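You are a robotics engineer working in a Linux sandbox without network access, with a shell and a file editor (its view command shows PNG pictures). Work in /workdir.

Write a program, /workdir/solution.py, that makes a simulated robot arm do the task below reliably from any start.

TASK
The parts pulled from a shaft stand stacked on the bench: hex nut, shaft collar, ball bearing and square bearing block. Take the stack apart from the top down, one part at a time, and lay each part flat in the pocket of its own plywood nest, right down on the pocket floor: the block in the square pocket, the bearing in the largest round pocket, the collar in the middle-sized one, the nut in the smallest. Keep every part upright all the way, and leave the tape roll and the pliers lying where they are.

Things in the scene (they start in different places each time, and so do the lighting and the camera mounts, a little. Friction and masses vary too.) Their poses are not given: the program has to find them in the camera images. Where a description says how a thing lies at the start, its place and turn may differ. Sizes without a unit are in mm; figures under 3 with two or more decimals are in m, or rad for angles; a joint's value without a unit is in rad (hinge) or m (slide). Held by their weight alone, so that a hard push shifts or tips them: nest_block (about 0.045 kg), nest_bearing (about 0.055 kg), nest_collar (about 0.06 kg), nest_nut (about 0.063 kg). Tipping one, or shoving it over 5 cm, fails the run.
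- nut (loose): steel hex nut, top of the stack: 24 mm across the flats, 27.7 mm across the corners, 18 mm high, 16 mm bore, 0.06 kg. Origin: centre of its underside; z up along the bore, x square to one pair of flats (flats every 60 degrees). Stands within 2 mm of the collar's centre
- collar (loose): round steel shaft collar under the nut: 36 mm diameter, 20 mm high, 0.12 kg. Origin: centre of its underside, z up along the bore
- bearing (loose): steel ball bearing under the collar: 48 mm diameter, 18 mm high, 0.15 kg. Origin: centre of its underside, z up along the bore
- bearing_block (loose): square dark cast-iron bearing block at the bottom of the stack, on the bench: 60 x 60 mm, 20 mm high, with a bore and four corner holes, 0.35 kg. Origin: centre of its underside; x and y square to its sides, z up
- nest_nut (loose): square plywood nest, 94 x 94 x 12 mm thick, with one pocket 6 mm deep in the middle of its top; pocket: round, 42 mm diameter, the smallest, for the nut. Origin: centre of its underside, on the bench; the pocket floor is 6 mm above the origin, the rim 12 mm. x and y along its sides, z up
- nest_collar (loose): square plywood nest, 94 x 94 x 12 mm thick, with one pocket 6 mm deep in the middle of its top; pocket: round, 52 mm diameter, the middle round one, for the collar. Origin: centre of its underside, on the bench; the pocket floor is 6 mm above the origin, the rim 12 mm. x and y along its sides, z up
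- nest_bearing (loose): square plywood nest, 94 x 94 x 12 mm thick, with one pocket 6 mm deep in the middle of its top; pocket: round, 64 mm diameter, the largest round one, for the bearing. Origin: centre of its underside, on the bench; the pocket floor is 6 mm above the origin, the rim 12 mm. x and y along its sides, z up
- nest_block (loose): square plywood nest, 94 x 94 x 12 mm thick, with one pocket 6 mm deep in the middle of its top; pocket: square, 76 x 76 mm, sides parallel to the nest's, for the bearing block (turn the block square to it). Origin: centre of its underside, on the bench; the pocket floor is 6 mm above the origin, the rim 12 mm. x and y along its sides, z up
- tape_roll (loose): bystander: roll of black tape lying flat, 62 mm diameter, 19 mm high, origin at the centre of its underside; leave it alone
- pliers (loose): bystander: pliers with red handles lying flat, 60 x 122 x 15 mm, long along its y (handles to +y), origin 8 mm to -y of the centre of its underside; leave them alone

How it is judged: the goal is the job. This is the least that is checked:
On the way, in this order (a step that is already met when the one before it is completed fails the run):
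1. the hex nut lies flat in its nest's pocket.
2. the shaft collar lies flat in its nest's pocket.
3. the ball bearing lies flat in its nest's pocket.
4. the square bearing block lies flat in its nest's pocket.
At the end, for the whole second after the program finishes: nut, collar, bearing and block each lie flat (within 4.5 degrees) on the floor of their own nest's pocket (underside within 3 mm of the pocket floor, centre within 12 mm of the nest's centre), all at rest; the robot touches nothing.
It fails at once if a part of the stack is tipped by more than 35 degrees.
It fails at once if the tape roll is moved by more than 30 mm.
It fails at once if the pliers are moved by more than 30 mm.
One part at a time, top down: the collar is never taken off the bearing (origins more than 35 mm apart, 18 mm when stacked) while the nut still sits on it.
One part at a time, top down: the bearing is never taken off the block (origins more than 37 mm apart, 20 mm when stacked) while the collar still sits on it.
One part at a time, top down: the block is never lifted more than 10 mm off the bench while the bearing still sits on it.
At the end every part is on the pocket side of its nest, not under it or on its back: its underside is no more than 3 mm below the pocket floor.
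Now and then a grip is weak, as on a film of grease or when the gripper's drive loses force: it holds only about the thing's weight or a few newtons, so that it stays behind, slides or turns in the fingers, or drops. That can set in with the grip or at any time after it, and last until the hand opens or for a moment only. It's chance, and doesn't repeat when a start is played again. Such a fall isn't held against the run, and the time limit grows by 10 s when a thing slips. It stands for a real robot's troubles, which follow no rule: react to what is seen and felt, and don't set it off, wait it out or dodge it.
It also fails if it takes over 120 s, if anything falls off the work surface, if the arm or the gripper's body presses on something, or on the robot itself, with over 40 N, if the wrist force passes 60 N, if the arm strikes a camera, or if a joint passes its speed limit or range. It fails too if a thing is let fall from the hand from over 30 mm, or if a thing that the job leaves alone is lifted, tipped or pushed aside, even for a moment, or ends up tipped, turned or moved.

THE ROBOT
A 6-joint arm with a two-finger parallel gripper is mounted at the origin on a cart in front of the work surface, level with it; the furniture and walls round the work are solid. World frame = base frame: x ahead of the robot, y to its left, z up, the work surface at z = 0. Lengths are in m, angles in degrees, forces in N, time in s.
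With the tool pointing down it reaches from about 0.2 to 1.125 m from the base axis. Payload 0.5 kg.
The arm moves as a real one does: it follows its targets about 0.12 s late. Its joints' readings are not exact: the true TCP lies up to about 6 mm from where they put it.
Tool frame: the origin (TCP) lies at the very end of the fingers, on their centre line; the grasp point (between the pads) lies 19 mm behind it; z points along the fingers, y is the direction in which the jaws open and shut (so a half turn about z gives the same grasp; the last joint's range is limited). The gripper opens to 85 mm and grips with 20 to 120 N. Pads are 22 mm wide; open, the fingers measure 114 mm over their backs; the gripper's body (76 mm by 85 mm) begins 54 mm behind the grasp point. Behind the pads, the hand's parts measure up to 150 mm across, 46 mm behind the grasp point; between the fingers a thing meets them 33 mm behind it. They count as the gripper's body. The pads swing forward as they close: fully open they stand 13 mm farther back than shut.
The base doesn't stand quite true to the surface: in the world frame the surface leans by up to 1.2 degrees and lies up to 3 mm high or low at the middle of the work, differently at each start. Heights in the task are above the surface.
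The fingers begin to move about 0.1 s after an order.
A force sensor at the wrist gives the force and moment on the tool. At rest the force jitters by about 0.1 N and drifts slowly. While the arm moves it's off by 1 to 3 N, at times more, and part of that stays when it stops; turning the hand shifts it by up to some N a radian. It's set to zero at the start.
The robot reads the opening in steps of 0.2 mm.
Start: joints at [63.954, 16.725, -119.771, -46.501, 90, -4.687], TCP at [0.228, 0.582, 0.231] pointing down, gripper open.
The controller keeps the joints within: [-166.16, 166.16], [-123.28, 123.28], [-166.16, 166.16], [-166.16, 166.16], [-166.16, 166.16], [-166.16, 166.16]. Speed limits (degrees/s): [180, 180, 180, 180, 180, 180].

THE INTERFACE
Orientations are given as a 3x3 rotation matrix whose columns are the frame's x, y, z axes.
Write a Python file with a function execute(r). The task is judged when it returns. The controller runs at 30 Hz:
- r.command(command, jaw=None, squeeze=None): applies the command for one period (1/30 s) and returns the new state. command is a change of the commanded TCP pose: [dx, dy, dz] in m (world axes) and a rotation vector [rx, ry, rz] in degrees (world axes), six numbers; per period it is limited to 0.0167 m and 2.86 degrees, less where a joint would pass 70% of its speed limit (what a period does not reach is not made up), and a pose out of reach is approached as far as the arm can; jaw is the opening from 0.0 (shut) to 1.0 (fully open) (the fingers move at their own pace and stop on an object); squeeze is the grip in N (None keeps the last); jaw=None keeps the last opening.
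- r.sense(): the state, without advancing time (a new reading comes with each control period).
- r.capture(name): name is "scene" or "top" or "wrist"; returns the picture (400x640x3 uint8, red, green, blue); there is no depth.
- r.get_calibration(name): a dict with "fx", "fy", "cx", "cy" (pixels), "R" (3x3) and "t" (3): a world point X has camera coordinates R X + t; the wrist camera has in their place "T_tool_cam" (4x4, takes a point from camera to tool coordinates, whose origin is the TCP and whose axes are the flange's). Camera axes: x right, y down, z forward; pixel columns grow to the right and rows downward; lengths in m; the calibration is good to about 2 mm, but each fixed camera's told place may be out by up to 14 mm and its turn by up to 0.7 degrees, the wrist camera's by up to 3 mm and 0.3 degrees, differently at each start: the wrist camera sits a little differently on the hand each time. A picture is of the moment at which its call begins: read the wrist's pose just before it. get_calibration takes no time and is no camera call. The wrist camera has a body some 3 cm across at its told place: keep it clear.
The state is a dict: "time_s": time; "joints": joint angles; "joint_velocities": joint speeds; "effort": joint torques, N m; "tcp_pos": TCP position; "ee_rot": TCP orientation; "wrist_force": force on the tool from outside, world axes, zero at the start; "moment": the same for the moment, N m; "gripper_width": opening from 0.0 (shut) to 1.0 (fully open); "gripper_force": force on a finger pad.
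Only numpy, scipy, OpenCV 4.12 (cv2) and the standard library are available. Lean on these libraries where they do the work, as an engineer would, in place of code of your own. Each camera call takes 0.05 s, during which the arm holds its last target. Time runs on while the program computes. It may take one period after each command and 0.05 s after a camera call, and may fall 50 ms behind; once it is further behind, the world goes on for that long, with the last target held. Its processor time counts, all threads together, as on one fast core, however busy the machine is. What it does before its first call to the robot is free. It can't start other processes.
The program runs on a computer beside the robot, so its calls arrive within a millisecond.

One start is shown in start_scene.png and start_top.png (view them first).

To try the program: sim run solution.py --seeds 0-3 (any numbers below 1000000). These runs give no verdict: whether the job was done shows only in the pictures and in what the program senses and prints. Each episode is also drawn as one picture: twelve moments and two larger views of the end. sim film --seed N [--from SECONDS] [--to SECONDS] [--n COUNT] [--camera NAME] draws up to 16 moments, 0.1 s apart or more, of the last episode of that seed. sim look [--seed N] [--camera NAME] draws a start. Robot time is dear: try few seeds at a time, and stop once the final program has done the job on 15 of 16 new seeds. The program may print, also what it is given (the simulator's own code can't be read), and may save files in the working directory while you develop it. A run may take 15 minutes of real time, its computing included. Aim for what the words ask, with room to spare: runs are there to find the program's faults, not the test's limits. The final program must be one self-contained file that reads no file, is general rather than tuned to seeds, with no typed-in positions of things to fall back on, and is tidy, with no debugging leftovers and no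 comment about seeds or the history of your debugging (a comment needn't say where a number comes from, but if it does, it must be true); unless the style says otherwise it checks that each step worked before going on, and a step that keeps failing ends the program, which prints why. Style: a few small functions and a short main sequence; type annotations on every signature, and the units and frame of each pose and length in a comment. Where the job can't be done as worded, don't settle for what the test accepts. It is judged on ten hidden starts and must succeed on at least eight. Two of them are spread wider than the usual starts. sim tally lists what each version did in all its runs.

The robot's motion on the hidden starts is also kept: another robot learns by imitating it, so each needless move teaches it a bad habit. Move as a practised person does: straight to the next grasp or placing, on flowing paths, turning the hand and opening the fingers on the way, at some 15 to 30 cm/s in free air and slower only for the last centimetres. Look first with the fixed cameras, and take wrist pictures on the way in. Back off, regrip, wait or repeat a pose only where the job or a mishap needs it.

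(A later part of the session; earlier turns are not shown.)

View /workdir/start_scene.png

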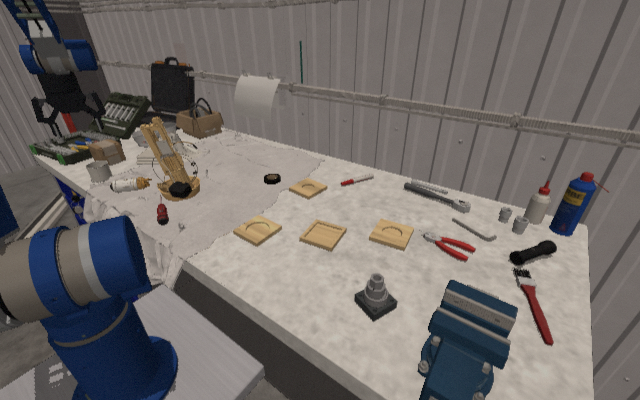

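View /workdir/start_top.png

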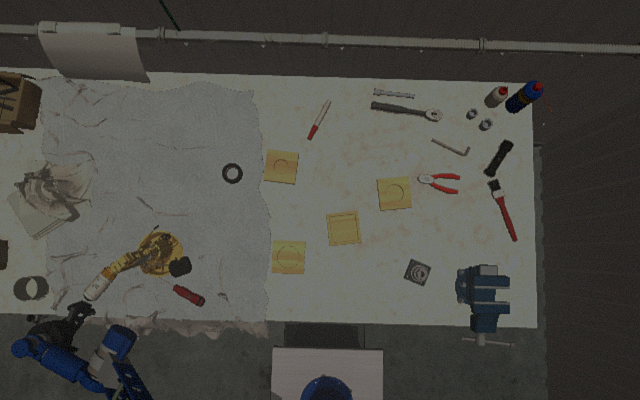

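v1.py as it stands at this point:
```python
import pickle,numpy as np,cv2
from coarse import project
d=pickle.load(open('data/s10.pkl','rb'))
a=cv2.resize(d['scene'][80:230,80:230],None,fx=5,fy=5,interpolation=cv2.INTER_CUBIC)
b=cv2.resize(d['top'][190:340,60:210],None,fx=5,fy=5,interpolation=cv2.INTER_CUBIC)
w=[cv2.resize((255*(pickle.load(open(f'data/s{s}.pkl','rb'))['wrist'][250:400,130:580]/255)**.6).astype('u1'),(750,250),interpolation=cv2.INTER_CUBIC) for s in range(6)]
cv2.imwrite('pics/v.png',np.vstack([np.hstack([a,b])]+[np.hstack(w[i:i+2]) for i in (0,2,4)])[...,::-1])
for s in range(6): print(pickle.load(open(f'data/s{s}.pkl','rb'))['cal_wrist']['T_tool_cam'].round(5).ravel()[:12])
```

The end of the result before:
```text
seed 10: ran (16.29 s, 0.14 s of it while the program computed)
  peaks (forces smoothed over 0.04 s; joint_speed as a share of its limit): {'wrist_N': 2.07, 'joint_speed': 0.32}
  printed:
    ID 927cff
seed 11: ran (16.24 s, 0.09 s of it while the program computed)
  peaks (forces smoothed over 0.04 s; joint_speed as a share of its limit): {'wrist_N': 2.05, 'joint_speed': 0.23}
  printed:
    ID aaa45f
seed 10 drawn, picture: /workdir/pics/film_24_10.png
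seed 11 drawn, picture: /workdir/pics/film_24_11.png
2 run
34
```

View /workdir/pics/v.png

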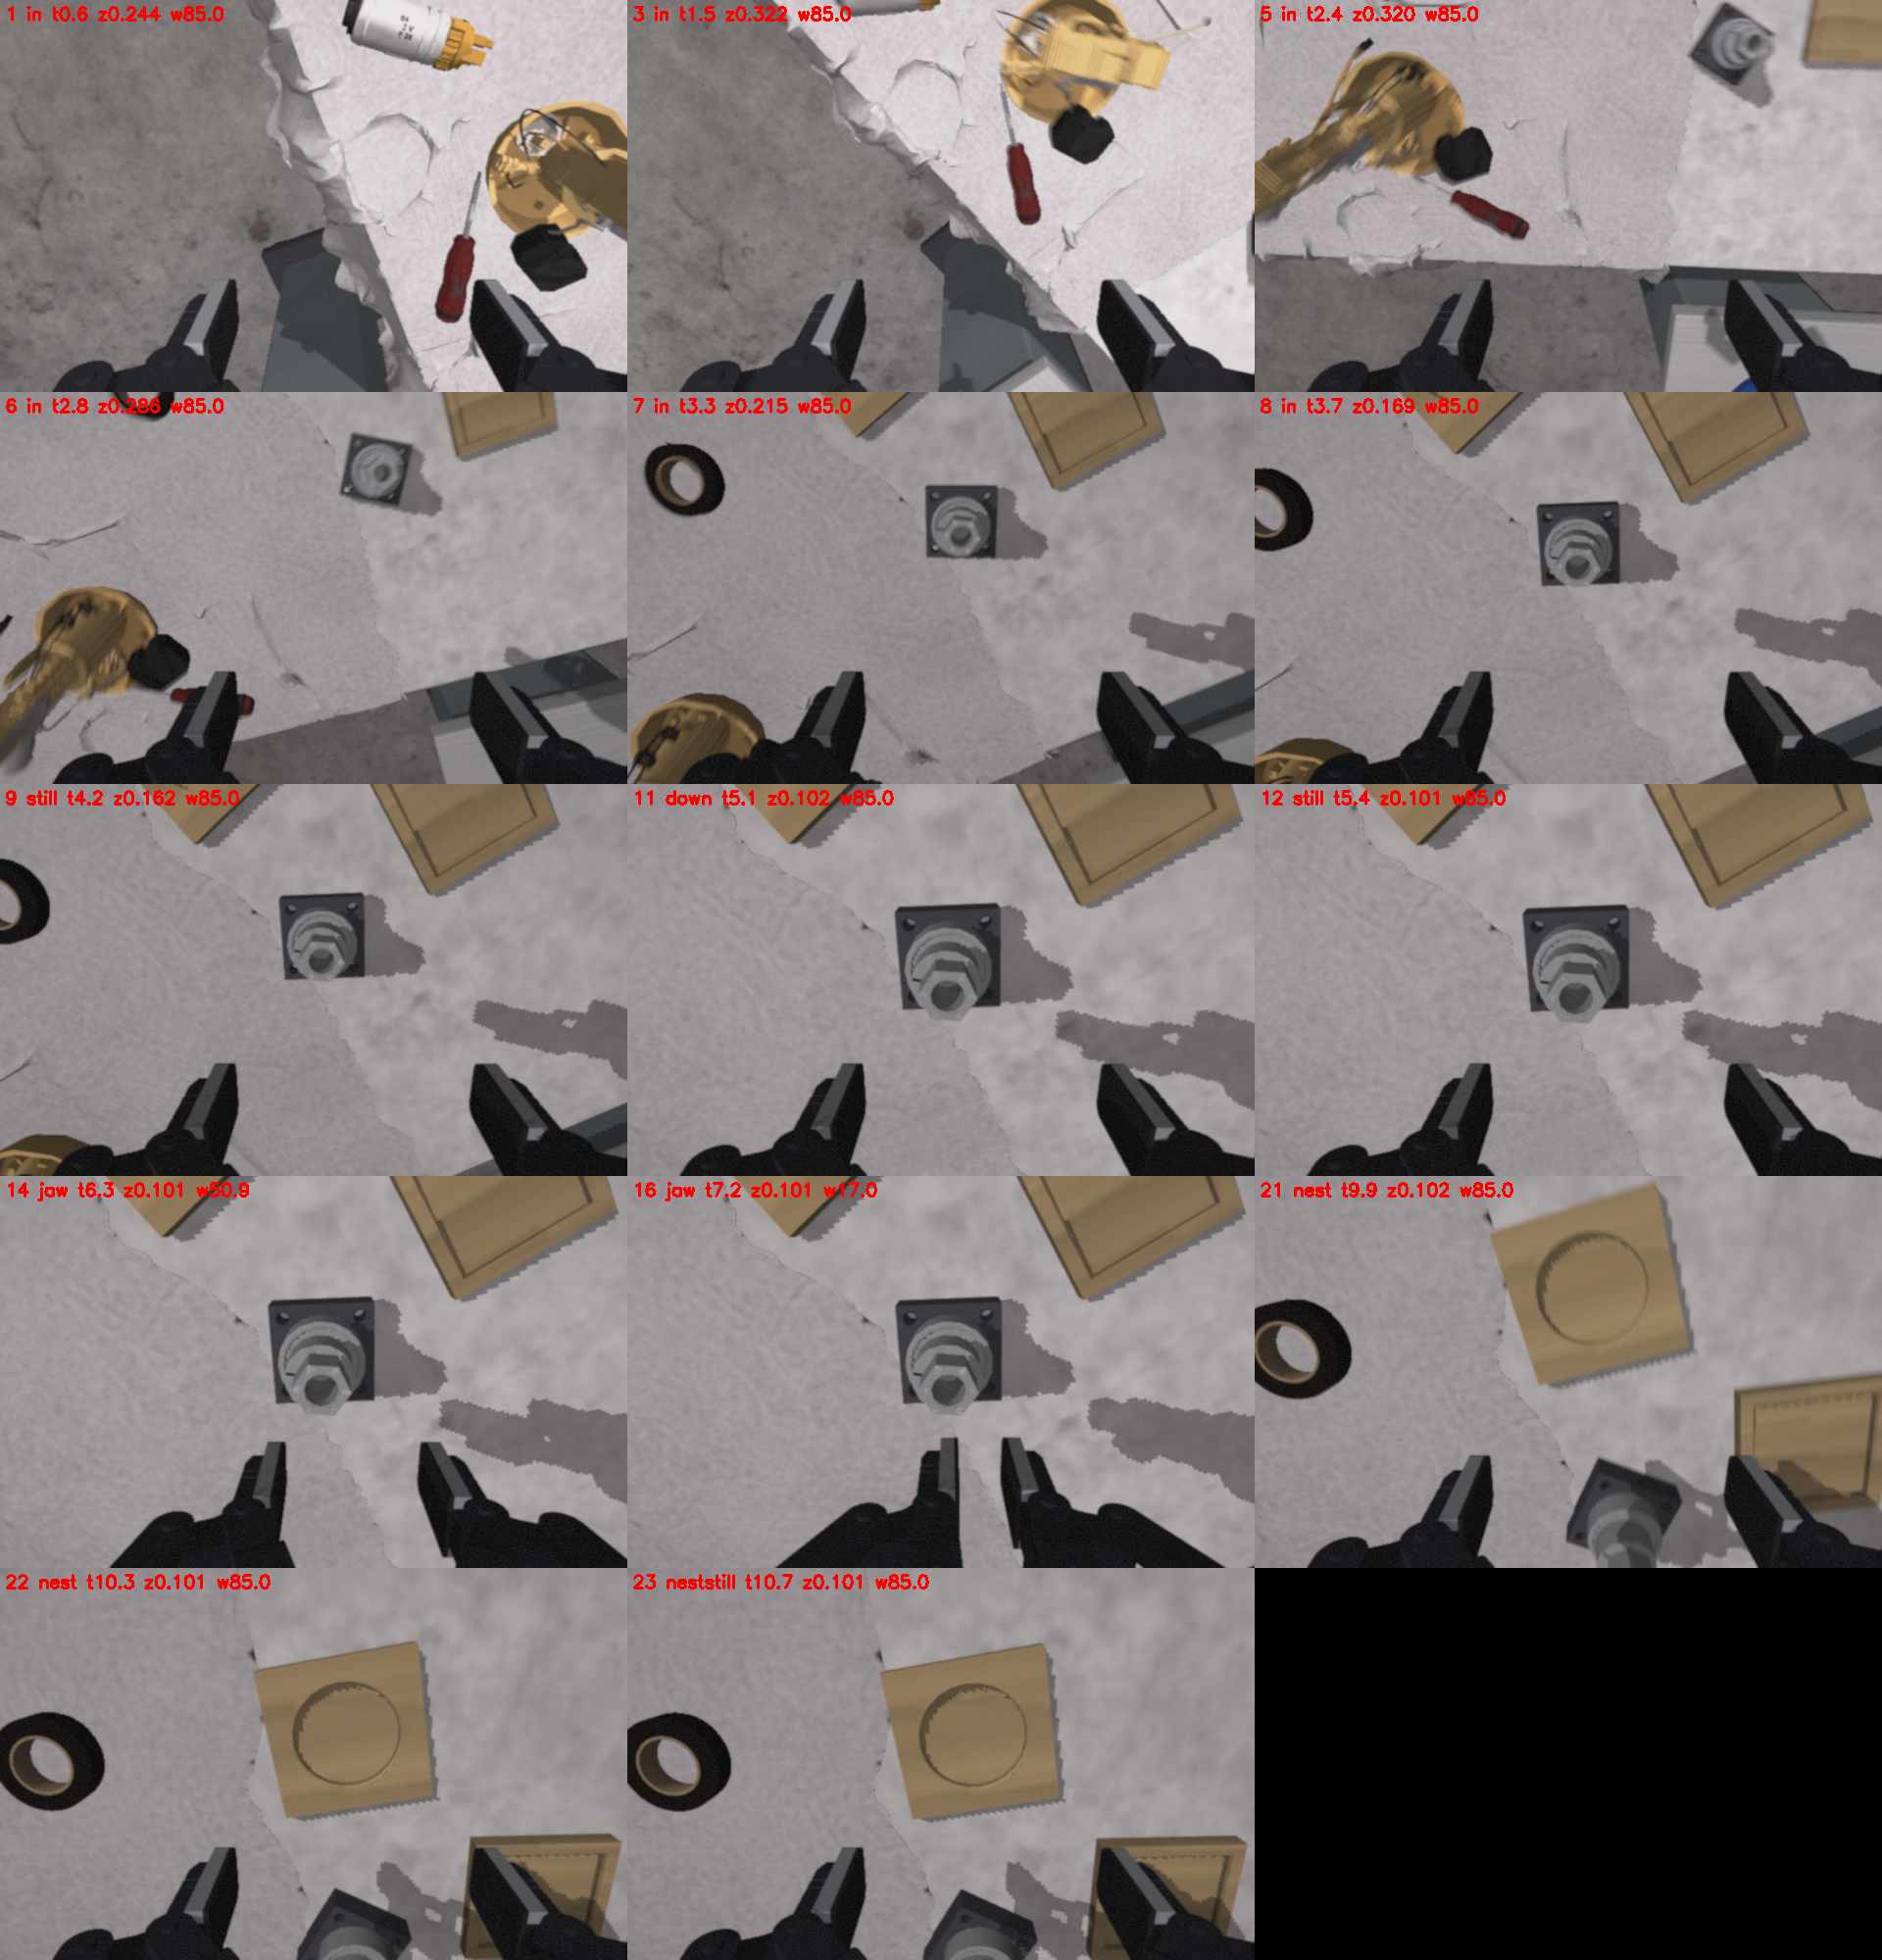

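```bash
cd /workdir; cat > v3.py <<'E'
import pickle,numpy as np,cv2
import matplotlib; matplotlib.use('Agg'); import matplotlib.pyplot as plt
E
python3 v3.py; cat > v3.py <<'E'
import pickle,numpy as np,cv2
np.set_printoptions(precision=2,suppress=True,linewidth=200)
ims=[]
for s in (10,11):
    d=pickle.load(open(f'data/p{s}.pkl','rb'))
    ims.append(np.hstack([cv2.resize(d['pics'][i][2][90:290,240:440],None,fx=4,fy=4,interpolation=cv2.INTER_CUBIC) for i in (9,12)]))
cv2.imwrite('pics/v.png',np.vstack(ims)[...,::-1])
L=d['log']
for i in list(range(0,150,5))+list(range(150,250,3)):
    c,st=L[i];print(i,round(st['time_s'],2),c[:3]*1e3,(st['tcp_pos']-c[:3])*1e3,(st['tcp_pos']-L[max(i-4,0)][0][:3])*1e3,st['wrist_force'],round(st['gripper_width']*85,1),round(st['gripper_force'],1),st['ee_rot'][:2,2]*57.3)
E
python3 v3.py
```

View /workdir/pics/v.png

View /workdir/pics/film_24_11.png

```text
0 0.23 [227.27 581.33 230.19] [-0.   -0.   -0.05] [-0.   -0.   -0.05] [ 0.   -0.1  -0.06] 85.0 0.0 [-0.06 -0.13]
5 0.39 [227.36 581.17 237.01] [-0.18 -0.04 -7.  ] [-0.1  -0.2  -0.46] [0.49 0.27 0.58] 85.0 0.0 [-0.09 -0.19]
10 0.56 [228.77 578.65 259.83] [ -2.39   0.83 -20.3 ] [-1.1  -1.49 -0.82] [-0.27  0.23 -1.49] 85.0 0.0 [-0.26 -0.54]
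15 0.78 [233.14 570.84 290.32] [ -4.55   6.18 -19.49] [-0.77 -0.57  5.04] [ 0.72  0.23 -1.22] 85.0 0.0 [-0.1 -0.2]
20 0.94 [241.44 556.   313.13] [ -7.14  11.67 -14.61] [-0.17 -0.8   2.57] [ 0.74 -0.59  0.08] 85.0 0.0 [-0.05 -0.1 ]
25 1.16 [254.06 533.46 319.96] [-5.58 16.05  3.  ] [ 4.86 -2.6   7.2 ] [-0.61  0.53 -0.2 ] 85.0 0.0 [0.24 0.43]
30 1.32 [270.85 503.45 320.  ] [-10.3   22.82   2.93] [ 3.46 -1.76  2.93] [-0.85 -0.28 -0.84] 85.0 0.0 [0.1  0.16]
35 1.49 [291.29 466.92 320.  ] [-13.2   26.37   2.  ] [ 3.42 -3.32  2.  ] [ 1.38 -0.92  0.18] 85.0 0.0 [-0.06 -0.09]
40 1.71 [314.52 425.42 320.  ] [-14.2   28.29   2.14] [ 4.57 -5.25  2.14] [-1.8   0.91 -0.23] 85.0 0.0 [-0.07 -0.09]
45 1.88 [339.45 380.86 320.  ] [-16.11  31.57   2.03] [ 3.93 -4.26  2.03] [-0.8  -0.32  1.14] 85.0 0.0 [-0.09 -0.09]
50 2.09 [364.88 335.41 320.  ] [-13.58  27.03   2.36] [ 6.77 -9.33  2.36] [-0.54  0.84  1.96] 85.0 0.0 [-0.05 -0.04]
55 2.26 [389.57 291.3  318.46] [-15.46  31.08   3.84] [ 4.19 -4.03  2.32] [-0.94  0.33 -0.59] 85.0 0.0 [-0.01 -0.01]
60 2.48 [412.32 250.65 309.68] [-8.82 18.35  7.25] [  9.18 -13.83  -0.5 ] [ 0.74 -2.11  0.53] 85.0 0.0 [-0.02 -0.02]
65 2.64 [432.09 215.32 291.2 ] [-11.99  24.    19.98] [ 3.56 -3.79  4.42] [-0.17  0.63  1.41] 85.0 0.0 [0.51 0.22]
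70 2.81 [448.08 186.75 264.54] [-9.67 20.15 26.87] [ 2.8  -2.14  4.99] [ 3.14 -2.3   0.62] 85.0 0.0 [0.68 0.23]
75 3.02 [459.83 165.75 233.76] [-5.59 13.07 27.36] [ 3.46 -3.1   2.56] [0.51 0.45 1.07] 85.0 0.0 [0.65 0.18]
80 3.19 [467.3  152.4  204.03] [-3.04  9.61 28.33] [ 2.6  -0.47  4.8 ] [-0.35 -0.47 -0.26] 85.0 0.0 [0.68 0.16]
85 3.41 [470.98 145.83 180.27] [-0.23  3.33 18.29] [ 2.44 -1.44 -0.11] [-0.36  0.48 -0.37] 85.0 0.0 [0.42 0.09]
90 3.58 [471.97 144.05 165.68] [ 1.65  1.73 16.91] [2.28 0.6  6.02] [-0.78 -0.56  0.35] 85.0 0.0 [0.57 0.11]
95 3.74 [472.   144.   160.35] [1.4  0.76 8.35] [1.4  0.75 4.77] [-0.69  0.71  0.02] 85.0 0.0 [0.34 0.07]
100 3.96 [472. 144. 160.] [0.73 0.63 2.36] [0.73 0.63 2.25] [-0.03  0.56  0.04] 85.0 0.0 [0.08 0.02]
105 4.12 [472. 144. 160.] [0.61 0.61 1.59] [0.61 0.61 1.59] [-0.35  0.06  0.14] 85.0 0.0 [0.04 0.01]
110 4.34 [472.   144.   157.87] [0.55 0.6  3.27] [0.55 0.6  1.14] [-0.17  0.22  0.28] 85.0 0.0 [0.03 0.01]
115 4.51 [472.   144.   143.49] [ 1.    0.69 12.17] [ 1.    0.69 -0.47] [-0.73  0.28  0.88] 85.0 0.0 [0.14 0.03]
120 4.72 [472.  144.  120.8] [ 0.06  0.5  12.13] [ 0.06  0.5  -6.27] [-1.35  0.4  -0.72] 85.0 0.0 [-0.08 -0.02]
125 4.89 [472.   144.   103.87] [ 0.53  0.59 11.56] [ 0.53  0.59 -1.08] [-0.42  0.22  0.02] 85.0 0.0 [0.01 0.  ]
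130 5.06 [472. 144. 100.] [-0.13  0.46  2.43] [-0.13  0.46  0.3 ] [-0.9  -0.38  0.05] 85.0 0.0 [-0.15 -0.03]
135 5.28 [472. 144. 100.] [0.41 0.57 0.99] [0.41 0.57 0.99] [-0.22  0.08  0.15] 85.0 0.0 [-0.02 -0.  ]
140 5.49 [472. 144. 100.] [0.44 0.57 1.01] [0.44 0.57 1.01] [-0.24  0.22  0.12] 85.0 0.0 [-0.01 -0.  ]
145 5.66 [472. 144. 100.] [0.45 0.57 1.01] [0.45 0.57 1.01] [-0.21  0.21  0.04] 72.8 0.0 [-0.01 -0.  ]
150 5.83 [472. 144. 100.] [0.44 0.57 1.01] [0.44 0.57 1.01] [-0.29  0.1   0.08] 68.0 0.0 [-0.01 -0.  ]
153 5.97 [472. 144. 100.] [0.44 0.57 1.01] [0.44 0.57 1.01] [-0.22  0.25  0.12] 68.0 0.0 [-0.01 -0.  ]
156 6.08 [472. 144. 100.] [0.44 0.57 1.01] [0.44 0.57 1.01] [-0.3   0.09  0.12] 59.8 0.0 [-0.01 -0.  ]
159 6.17 [472. 144. 100.] [0.45 0.57 1.02] [0.45 0.57 1.02] [-0.3   0.22  0.08] 51.1 0.0 [-0.01 -0.  ]
162 6.28 [472. 144. 100.] [0.44 0.57 1.01] [0.44 0.57 1.01] [-0.19  0.03  0.18] 50.9 0.0 [-0.01 -0.  ]
165 6.42 [472. 144. 100.] [0.44 0.57 1.01] [0.44 0.57 1.01] [-0.26  0.22  0.06] 50.9 0.0 [-0.01 -0.  ]
168 6.53 [472. 144. 100.] [0.44 0.57 1.01] [0.44 0.57 1.01] [-0.49  0.24  0.06] 42.7 0.0 [-0.01 -0.  ]
171 6.62 [472. 144. 100.] [0.44 0.57 1.02] [0.44 0.57 1.02] [-0.29  0.3   0.2 ] 34.1 0.0 [-0.01 -0.  ]
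174 6.72 [472. 144. 100.] [0.44 0.57 1.01] [0.44 0.57 1.01] [-0.21  0.25  0.11] 34.1 0.0 [-0.01 -0.  ]
177 6.88 [472. 144. 100.] [0.44 0.57 1.01] [0.44 0.57 1.01] [-0.34  0.31  0.19] 34.1 0.0 [-0.01 -0.  ]
180 6.97 [472. 144. 100.] [0.44 0.57 1.01] [0.44 0.57 1.01] [-0.13  0.28  0.17] 25.6 0.0 [-0.01 -0.  ]
183 7.08 [472. 144. 100.] [0.44 0.57 1.01] [0.44 0.57 1.01] [-0.17  0.29  0.13] 17.0 0.0 [-0.01 -0.  ]
186 7.17 [472. 144. 100.] [0.44 0.57 1.01] [0.44 0.57 1.01] [-0.33  0.16  0.21] 17.0 0.0 [-0.01 -0.  ]
189 7.33 [472. 144. 100.] [0.44 0.57 1.01] [0.44 0.57 1.01] [-0.38  0.19  0.05] 17.0 0.0 [-0.01 -0.  ]
192 7.42 [472. 144. 100.] [0.44 0.57 1.01] [0.44 0.57 1.01] [-0.33  0.29  0.07] 8.8 0.0 [-0.01 -0.  ]
195 7.53 [472. 144. 100.] [0.44 0.57 1.01] [0.44 0.57 1.01] [-0.19  0.22  0.21] 0.0 0.0 [-0.01 -0.  ]
198 7.62 [472. 144. 100.] [0.45 0.57 1.02] [0.45 0.57 1.02] [-0.31  0.12  0.19] 0.0 0.0 [-0.01 -0.  ]
201 7.78 [472. 144. 100.] [0.44 0.57 1.01] [0.44 0.57 1.01] [-0.29  0.26  0.23] 0.0 0.0 [-0.01 -0.  ]
204 7.88 [472. 144. 100.] [0.44 0.57 1.01] [0.44 0.57 1.01] [-0.31  0.13  0.29] 8.3 0.0 [-0.01 -0.  ]
207 7.97 [472. 144. 100.] [0.44 0.57 1.01] [0.44 0.57 1.01] [-0.36  0.27  0.2 ] 23.1 0.0 [-0.01 -0.  ]
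210 8.07 [472. 144. 100.] [0.44 0.57 1.01] [0.44 0.57 1.01] [-0.28  0.16  0.12] 38.1 0.0 [-0.01 -0.  ]
213 8.18 [472. 144. 100.] [0.44 0.57 1.01] [0.44 0.57 1.01] [-0.19  0.18  0.17] 52.8 0.0 [-0.01 -0.  ]
216 8.28 [472. 144. 100.] [0.44 0.57 1.01] [0.44 0.57 1.01] [-0.22  0.2   0.12] 67.4 0.0 [-0.01 -0.  ]
219 8.38 [472. 144. 100.] [0.44 0.57 1.01] [0.44 0.57 1.01] [-0.31  0.07  0.01] 80.8 0.0 [-0.01 -0.  ]
222 8.47 [472. 144. 100.] [0.44 0.57 1.01] [0.44 0.57 1.01] [-0.25  0.17  0.06] 85.0 0.0 [-0.01 -0.  ]
225 8.62 [472.01 144.   100.  ] [0.43 0.57 1.01] [0.44 0.57 1.01] [-0.18  0.13  0.15] 85.0 0.0 [-0.01 -0.  ]
228 8.72 [472.8  144.05 100.  ] [-0.36  0.53  1.01] [0.44 0.57 1.01] [-0.37  0.2   0.11] 85.0 0.0 [-0.01 -0.  ]
231 8.82 [475.85 144.23 100.  ] [-3.41  0.34  1.01] [0.1  0.55 1.01] [-0.29  0.01  0.24] 85.0 0.0 [-0.01 -0.  ]
234 8.93 [482.08 144.6  100.  ] [-8.94  0.11  1.18] [-1.36  0.56  1.18] [-0.95 -0.52  1.  ] 85.0 0.0 [-0.02 -0.  ]
237 9.07 [491.8  145.18 100.  ] [-8.41  1.53  1.81] [3.77 2.26 1.81] [-0.22  0.02  0.27] 85.0 0.0 [0.06 0.01]
240 9.18 [504.8  145.96 100.  ] [-13.99   1.68   1.64] [2.63 2.67 1.64] [-0.77 -0.59  0.41] 85.0 0.0 [0.03 0.01]
243 9.28 [520.5  146.89 100.  ] [-17.91   1.51   1.46] [2.45 2.72 1.46] [-1.01 -0.1   0.19] 85.0 0.0 [0.01 0.  ]
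246 9.38 [538.   147.94 100.  ] [-20.18   1.45   1.47] [2.8  2.82 1.47] [-1.03  0.81 -1.26] 85.0 0.0 [0.02 0.  ]
249 9.53 [556.25 149.03 100.  ] [-13.26   1.97   1.7 ] [10.96  3.42  1.7 ] [ 0.78  0.03 -1.23] 85.0 0.0 [0.1  0.02]
Traceback (most recent call last):
  File "/workdir/v3.py", line 2, in <module>
    import matplotlib; matplotlib.use('Agg'); import matplotlib.pyplot as plt
    ^^^^^^^^^^^^^^^^^
ModuleNotFoundError: No module named 'matplotlib'
```

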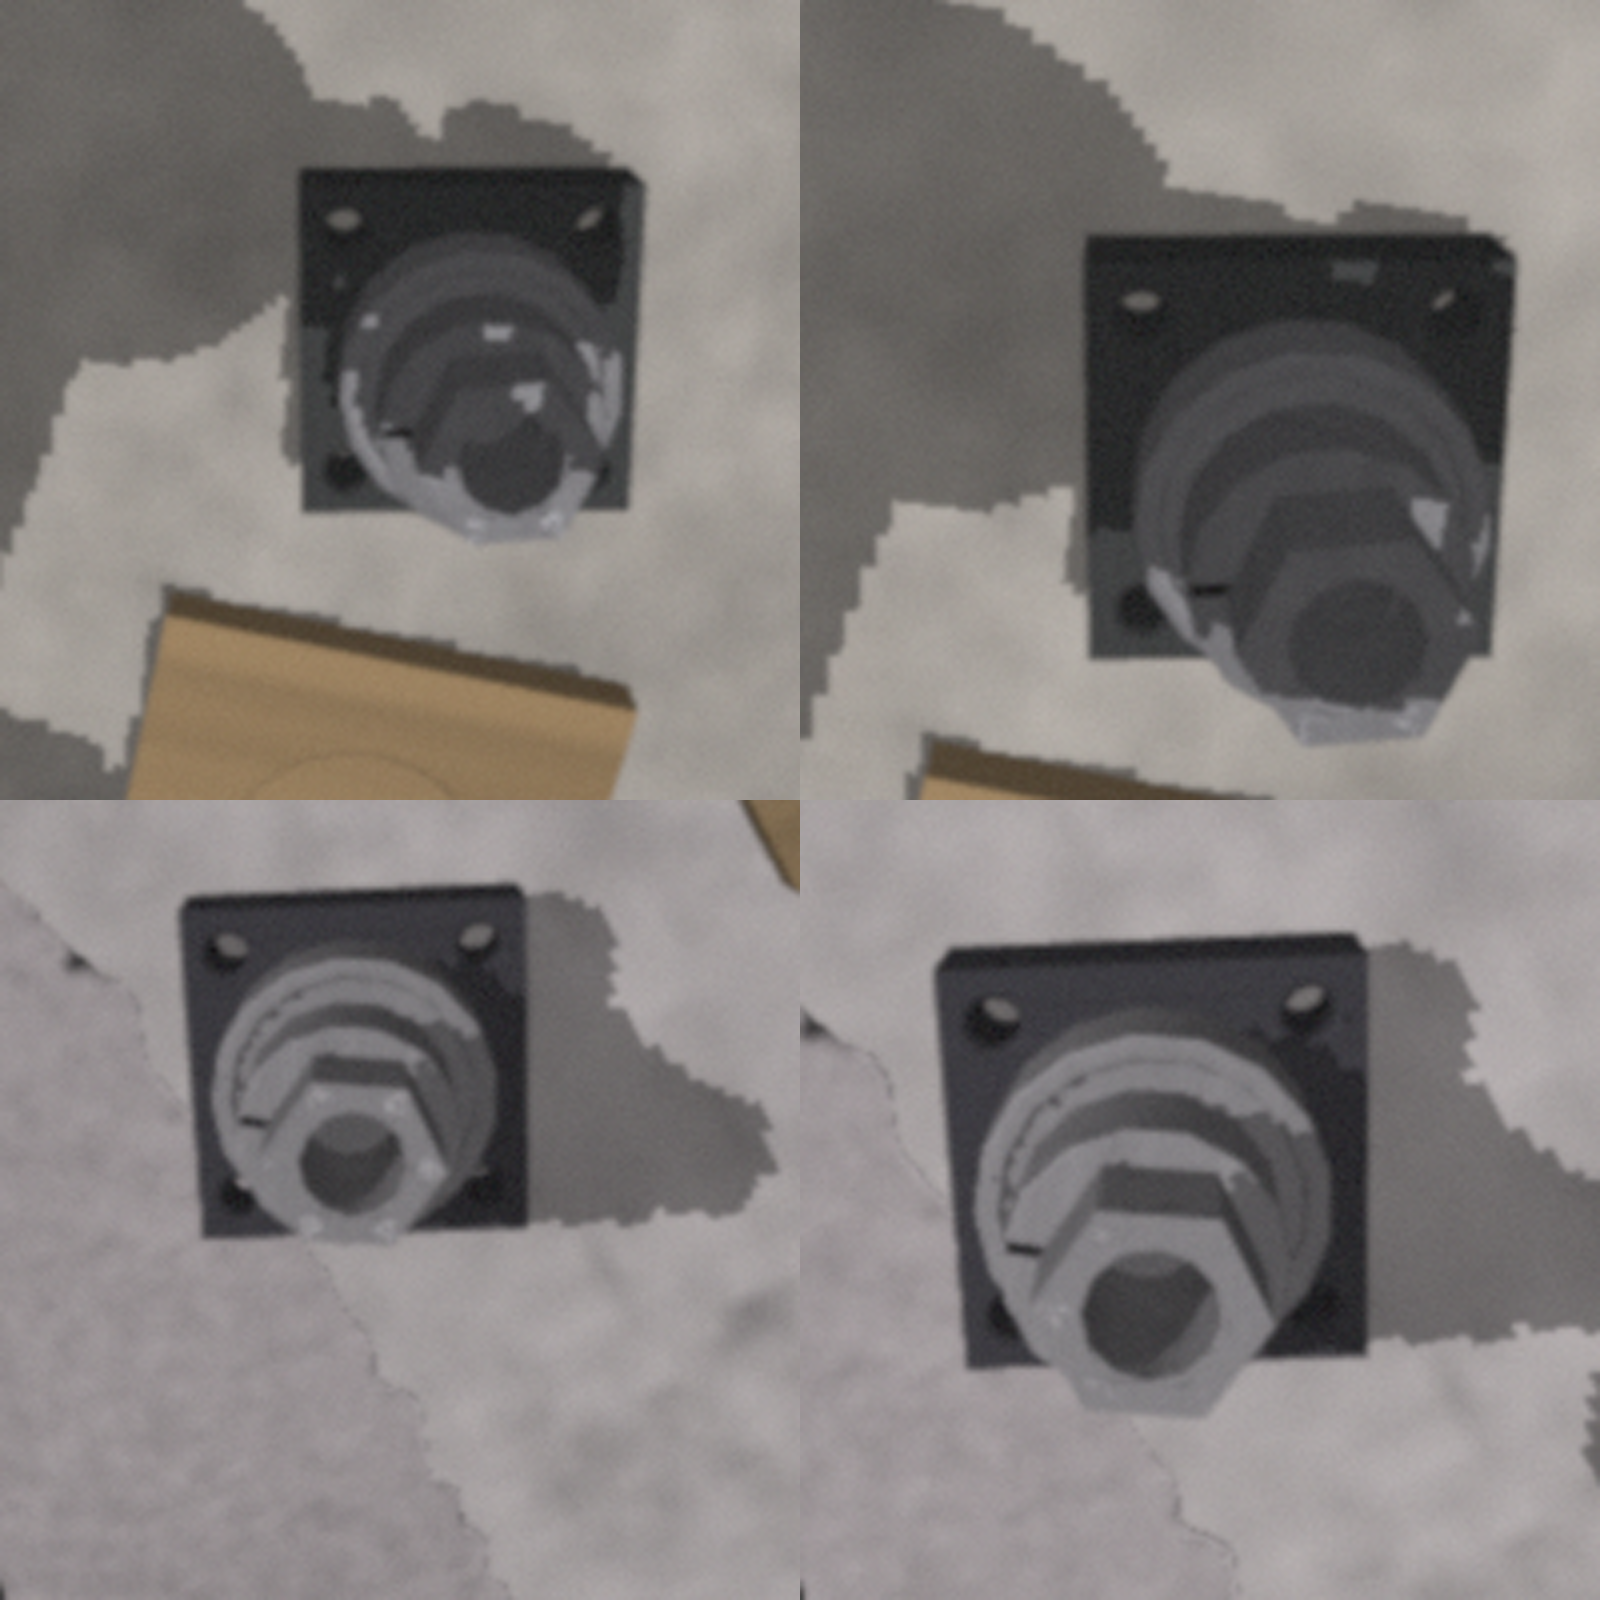

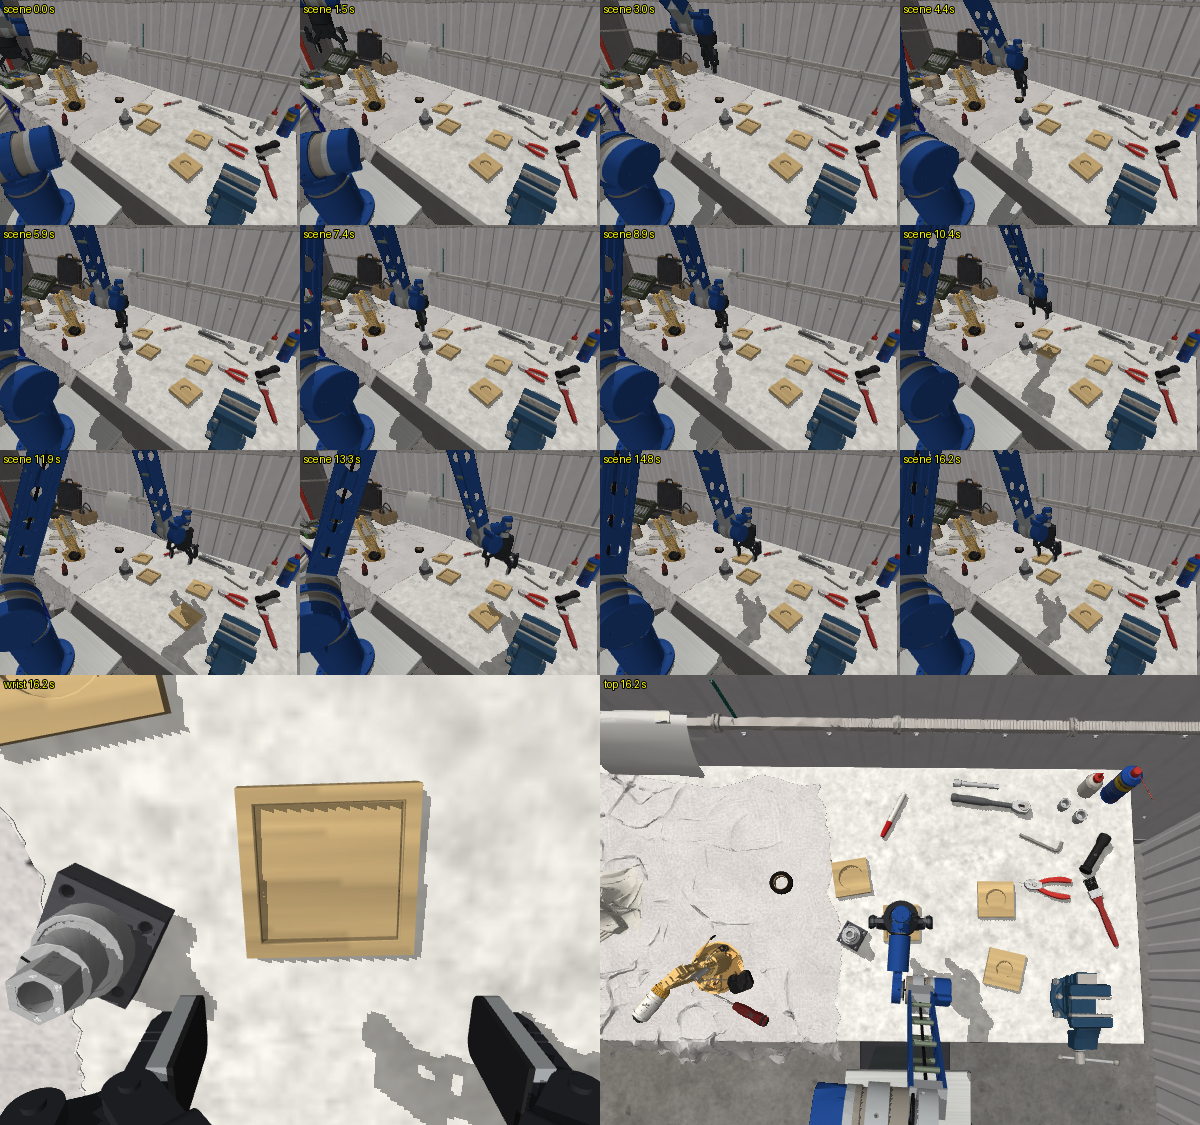

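```bash
cd /workdir; cat > vis.py <<'E'
from __future__ import annotations
from dataclasses import dataclass
import cv2, numpy as np
from scipy.optimize import least_squares
Array=np.ndarray
@dataclass(frozen=True)
class Shape:
    name: str; sides: int; width: float; height: float; bore: float = 0.0
NEST=Shape('nest',4,.094,.012)
NUT=Shape('nut',6,.024,.018,.016);COLLAR=Shape('collar',0,.036,.020,.016);BEARING=Shape('bearing',0,.048,.018,.02);BLOCK=Shape('block',4,.06,.02)
def to_world(pose,points):
    c,s=np.cos(pose[3]),np.sin(pose[3])
    return points@np.array([[c,s,0],[-s,c,0],[0,0,1]])+pose[:3]
def outline(sides,width,z,count=48):
    k=np.arange(count)+.5
    if sides:
        per=count//sides; angle=2*np.pi/sides*(k//per); along=(k%per/per*2-1)*np.tan(np.pi/sides)
    else: angle,along=2*np.pi*k/count,np.zeros(count)
    normal=np.c_[np.cos(angle),np.sin(angle),np.zeros(count)]
    tangent=np.cross([0,0,1],normal)
    return (normal+along[:,None]*tangent)*width/2+[0,0,z],tangent
class View:
    def __init__(s,image,cal,T):
        s.image=image;s.f=np.array([cal['fx'],cal['fy']]);s.c=np.array([cal['cx'],cal['cy']]);s.T=T;s.eye=T[:3,3]
        s.free=np.zeros(image.shape[:2],'u1');s.free[6:-6,6:-6]=1
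    def project(s,P):
        Q=(P-s.eye)@s.T[:3,:3];return Q[...,:2]/Q[...,2:]*s.f+s.c
    def hide(s,P):
        cv2.fillConvexPoly(s.free,cv2.convexHull(s.project(P).round().astype('i4')),0)
    def grey(s):
        return np.sqrt(cv2.cvtColor(s.image,cv2.COLOR_RGB2GRAY).astype('f4')+4)*.2
    def wood(s):
        f=s.image.astype('f4');bench=np.median(f[::8,::8].reshape(-1,3),0)
        return (f@np.array([.5/bench[0],.5/bench[1],-1/bench[2]],'f4'))
def sample(img,px):
    return cv2.remap(img,px.astype('f4'),None,cv2.INTER_LINEAR)
def edges(view,shape,pose):
    top,t=outline(shape.sides,shape.width,shape.height)
    foot=top*[1,1,0]
    eye=to_world(np.r_[0,0,0,-pose[3]],view.eye-pose[:3])
    facing=((eye-foot)*np.cross(t,[0,0,1])).sum(1)>0
    P,T=[top,foot[facing]],[t,t[facing]]
    if shape.bore:
        b,bt=outline(0,shape.bore,shape.height,24);P.append(b);T.append(bt)
    return np.vstack(P),np.vstack(T)
def in_picture(view,model,pose):
    P,T=model
    px=view.project(to_world(pose,P));d=view.project(to_world(pose,P+1e-3*T))-px
    return px,d[:,::-1]*[1,-1]/np.linalg.norm(d,axis=1,keepdims=True)
def gradient(ch,sig):
    b=cv2.GaussianBlur(ch,(0,0),sig)
    return np.dstack([cv2.Sobel(b,-1,1,0,scale=1/8),cv2.Sobel(b,-1,0,1,scale=1/8)])
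def field(view,ch,eps=0.012):
    g=gradient(ch,1.2);gx,gy=g[...,0],g[...,1]
    w=view.free/(gx*gx+gy*gy+np.float32(eps*eps))
    return np.dstack([(gx*gx-gy*gy)*w,2*gx*gy*w])
def search(view,F,shape,poses,reach,step=0.0012):
    g=np.arange(-reach,reach+step/2,step);sh=np.stack(np.meshgrid(g,g),-1).reshape(-1,2)
    best=(-1,None)
    for pose in poses:
        px,n=in_picture(view,edges(view,shape,pose),pose)
        c=pose[:3]+[0,0,shape.height]
        d=view.project(c+np.c_[sh,np.zeros(len(sh))])-view.project(c)
        v=sample(F,px[None].astype('f4')+d[:,None].astype('f4'))
        sc=v.reshape(len(sh),-1)@np.c_[n[:,0]**2-n[:,1]**2,2*n[:,0]*n[:,1]].ravel().astype('f4')/len(px)
        if sc.max()>best[0]: best=(sc.max(),pose+np.r_[sh[sc.argmax()],0,0])
    return best
def refine(view,ch,model,pose,sigma,spans=(4,2),dbg=None):
    start=pose;ch=cv2.GaussianBlur(ch,(0,0),.7)
    for span in spans:
        px,n=in_picture(view,model,pose)
        off=np.arange(-span-1,span+1.1,.5)
        line=px[:,None]+off[:,None]*n[:,None];t=n[:,None,::-1]*[1,-1]
        prof=sum(sample(ch,line+k*t) for k in(-1,0,1))/3
        sl=np.abs(prof[:,2:]-prof[:,:-2]);off=off[1:-1]
        mid=sl[:,1:-1];peak=mid*((mid>=sl[:,:-2])&(mid>sl[:,2:]))
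        k=(peak*np.exp(-.5*(off[1:-1]/span*1.5)**2)).argmax(1);i=np.arange(len(k))
        a,b,c=sl[i,k],sl[i,k+1],sl[i,k+2]
        hit=off[k+1]+.25*(a-c)/np.minimum(a-2*b+c,-1e-9)
        w=np.minimum(peak[i,k]/.05,1)*sample(view.free,px[:,None])[:,0]
        hit=np.where(w>0,hit,0)
        tgt=px+hit[:,None]*n
        err=lambda p:((view.project(to_world(p,model[0]))-tgt)*n).sum(1)
        r=least_squares(lambda u:np.r_[err(start+u*sigma)*w,u*.5],(pose-start)/sigma,loss='cauchy',f_scale=.5,max_nfev=8)
        pose=start+r.x*sigma
    good=(w>.25)&(abs(err(pose))<1)
    if dbg is not None: dbg.append((view.project(to_world(pose,model[0])),good,w,err(pose)))
    return pose,good.mean()
def hull(shape,pose,grow=.002):
    P=outline(shape.sides,shape.width+2*grow,0)[0];return to_world(pose,np.vstack([P,P+[0,0,shape.height]]))
def tip_back(w):
    L=.057;s0=-.103
    return L*(np.sqrt(1-s0*s0)-np.sqrt(1-(s0+w/2/L)**2))
def pad_model(w):
    z=-tip_back(w);P=[];T=[]
    for s in(-1,1):
        y=s*w/2
        for a,b,n in[((.011,y,z-.003),(.011,y,z-.033),12),((.008,y,z),(-.007,y,z),10),((-.011,y,z-.004),(-.011,y,z-.02),8),((.011,y+s*.001,z),(.011,y+s*.006,z),8)]:
            P.append(np.linspace(a,b,n));d=np.subtract(b,a);T.append(np.tile(d/np.linalg.norm(d),(n,1)))
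    return np.vstack(P),np.vstack(T)
def draw(img,dbg,box=None,z=3):
    im=cv2.resize((255*(img/255)**.7).astype('u1'),None,fx=z,fy=z,interpolation=cv2.INTER_CUBIC)
    for px,good,w,e in dbg:
        for p,g,ww in zip(px,good,w): cv2.circle(im,tuple(((p+.5)*z-.5).round().astype(int).tolist()),1,(0,255,0) if g else (255,0,0) if ww>0 else (0,0,255),-1)
    return im if box is None else im[box[0]*z:box[1]*z,box[2]*z:box[3]*z]
E
cat > t1.py <<'E'
from vis import *;import pickle,time
np.set_printoptions(precision=2,suppress=True,linewidth=200)
ims=[];R=[]
def do(img,cal,w,show):
    v=View(img,cal,cal['T_tool_cam']);ch=v.grey();F=field(v,ch);M=pad_model(w);dbg=[]
    t=time.time();best=(-9,None)
    px,n=in_picture(v,M,np.zeros(4));g=np.arange(-12,13.);d=np.stack(np.meshgrid(g,g),-1).reshape(-1,2)
    sc=sample(F,px[None]+d[:,None]).reshape(len(d),-1)@np.c_[n[:,0]**2-n[:,1]**2,2*n[:,0]*n[:,1]].ravel()
    dd=d[sc.argmax()];p0=np.r_[v.T[:3,:2]@(dd/v.f*.145),0]
    p,q=refine(v,ch,M,p0,np.array([.003,.003,.003,.005]),(4,3,2),dbg)
    if show: ims.append(draw(img,dbg,(250,400,130,580),2))
    print(p[:3]*1e3,round(np.degrees(p[3]),2),round(q,2),round(time.time()-t,3));return p,dbg[0][3]
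E=[]
for s in range(20):
    d=pickle.load(open(f'data/s{s}.pkl','rb'));p,e=do(d['wrist'],d['cal_wrist'],.085,s<6);R.append(p);E.append(e)
print(np.mean(R,0)*1e3,np.std(R,0)*1e3);print(np.median(E,0))
for s in(10,11):
    d=pickle.load(open(f'data/p{s}.pkl','rb'));print(s)
    for i in(0,7,9,12,13,14,15,16): do(d['pics'][i][2],d['cal'],d['pics'][i][1]['gripper_width']*.085,i in(12,15))
cv2.imwrite('pics/v.png',np.vstack([np.hstack(ims[i:i+2]) for i in range(0,len(ims),2)])[...,::-1])
E
python3 t1.py
```

View /workdir/pics/v.png

```text
[-0.36  0.86 -2.85] 0.34 0.62 0.028
[ 0.51 -1.95 -2.03] 0.39 0.61 0.016
[-3.64  0.53 -1.6 ] -1.0 0.74 0.021
[ 1.71 -0.06 -1.39] 0.12 0.55 0.017
[2.18 0.12 0.85] 0.69 0.64 0.016
[ 3.58  0.84 -0.51] 1.43 0.72 0.014
[ 1.27  0.59 -1.63] -0.72 0.63 0.01
[ 1.59 -0.74 -2.58] 0.89 0.71 0.01
[ 0.99 -0.88 -2.81] 1.62 0.83 0.009
[ 1.14  1.33 -2.2 ] 0.16 0.47 0.01
[-4.49 -1.79 -0.35] 0.01 0.66 0.009
[-2.39  1.16 -1.07] 0.26 0.67 0.009
[-2.56 -0.59 -2.02] 0.22 0.66 0.009
[ 1.51  1.21 -0.4 ] 0.14 0.59 0.008
[-3.77  0.8  -2.38] 0.15 0.63 0.008
[ 1.76 -3.4   0.26] -2.47 0.59 0.01
[ 0.28 -0.5  -3.3 ] 0.7 0.57 0.011
[ 2.88 -1.08  0.03] -1.24 0.62 0.01
[-0.06  0.33 -2.62] 0.63 0.64 0.01
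[-3.69 -1.32 -1.55] 0.33 0.64 0.008
[-0.08 -0.23 -1.51  2.32] [ 2.39  1.22  1.13 15.71]
[-0.11  0.15 -0.19 -0.12 -0.03 -0.05 -0.   -0.02 -0.07  0.08  0.07  0.1   0.11  0.43  0.16  0.01 -0.23 -0.11 -0.07 -0.2  -0.17  0.11 -0.97  0.08  0.29  0.84  0.34  0.02  0.61  0.28 -0.27 -0.25 -0.26
 -0.04 -0.05 -0.07 -0.59 -0.69  0.1  -0.06 -0.11 -0.09 -0.02 -0.18 -0.1  -0.06 -0.13 -0.04 -0.22 -0.11  0.12  0.08  0.11  0.12 -0.01 -0.05  0.03 -0.01 -0.05 -0.09 -0.2   0.92  0.94  0.49  0.83  0.72
  0.5   0.55 -0.1  -0.08  0.01  0.07 -0.04 -0.06 -0.29 -0.21]
10
[-2.95 -1.11 -2.99] -0.03 0.63 0.009
[-3.06 -1.07 -2.9 ] -0.02 0.71 0.008
[-3.07 -1.08 -2.86] -0.06 0.72 0.008
[-2.06 -0.65 -4.58] -0.07 0.67 0.019
[-2.54 -1.32 -3.8 ] -0.08 0.63 0.009
[-2.26 -1.49 -4.37] -0.07 0.64 0.009
[-3.57 -1.82 -1.89] -0.01 0.78 0.013
[-3.02 -1.69 -2.75] -0.9 0.88 0.01
11
[-2.37  1.18 -1.05] 0.32 0.64 0.009
[-3.61  1.48 -3.49] 0.14 0.74 0.009
[-2.26  1.01 -1.22] 0.14 0.54 0.009
[-4.18  0.42 -2.52] 0.13 0.64 0.012
[-4.54  0.85 -1.89] 0.15 0.61 0.01
[-4.32  0.89 -2.29] 0.26 0.74 0.009
[-3.95  0.9  -2.8 ] 0.18 0.75 0.012
[-4.05  1.16 -2.38] -1.44 0.86 0.01
```

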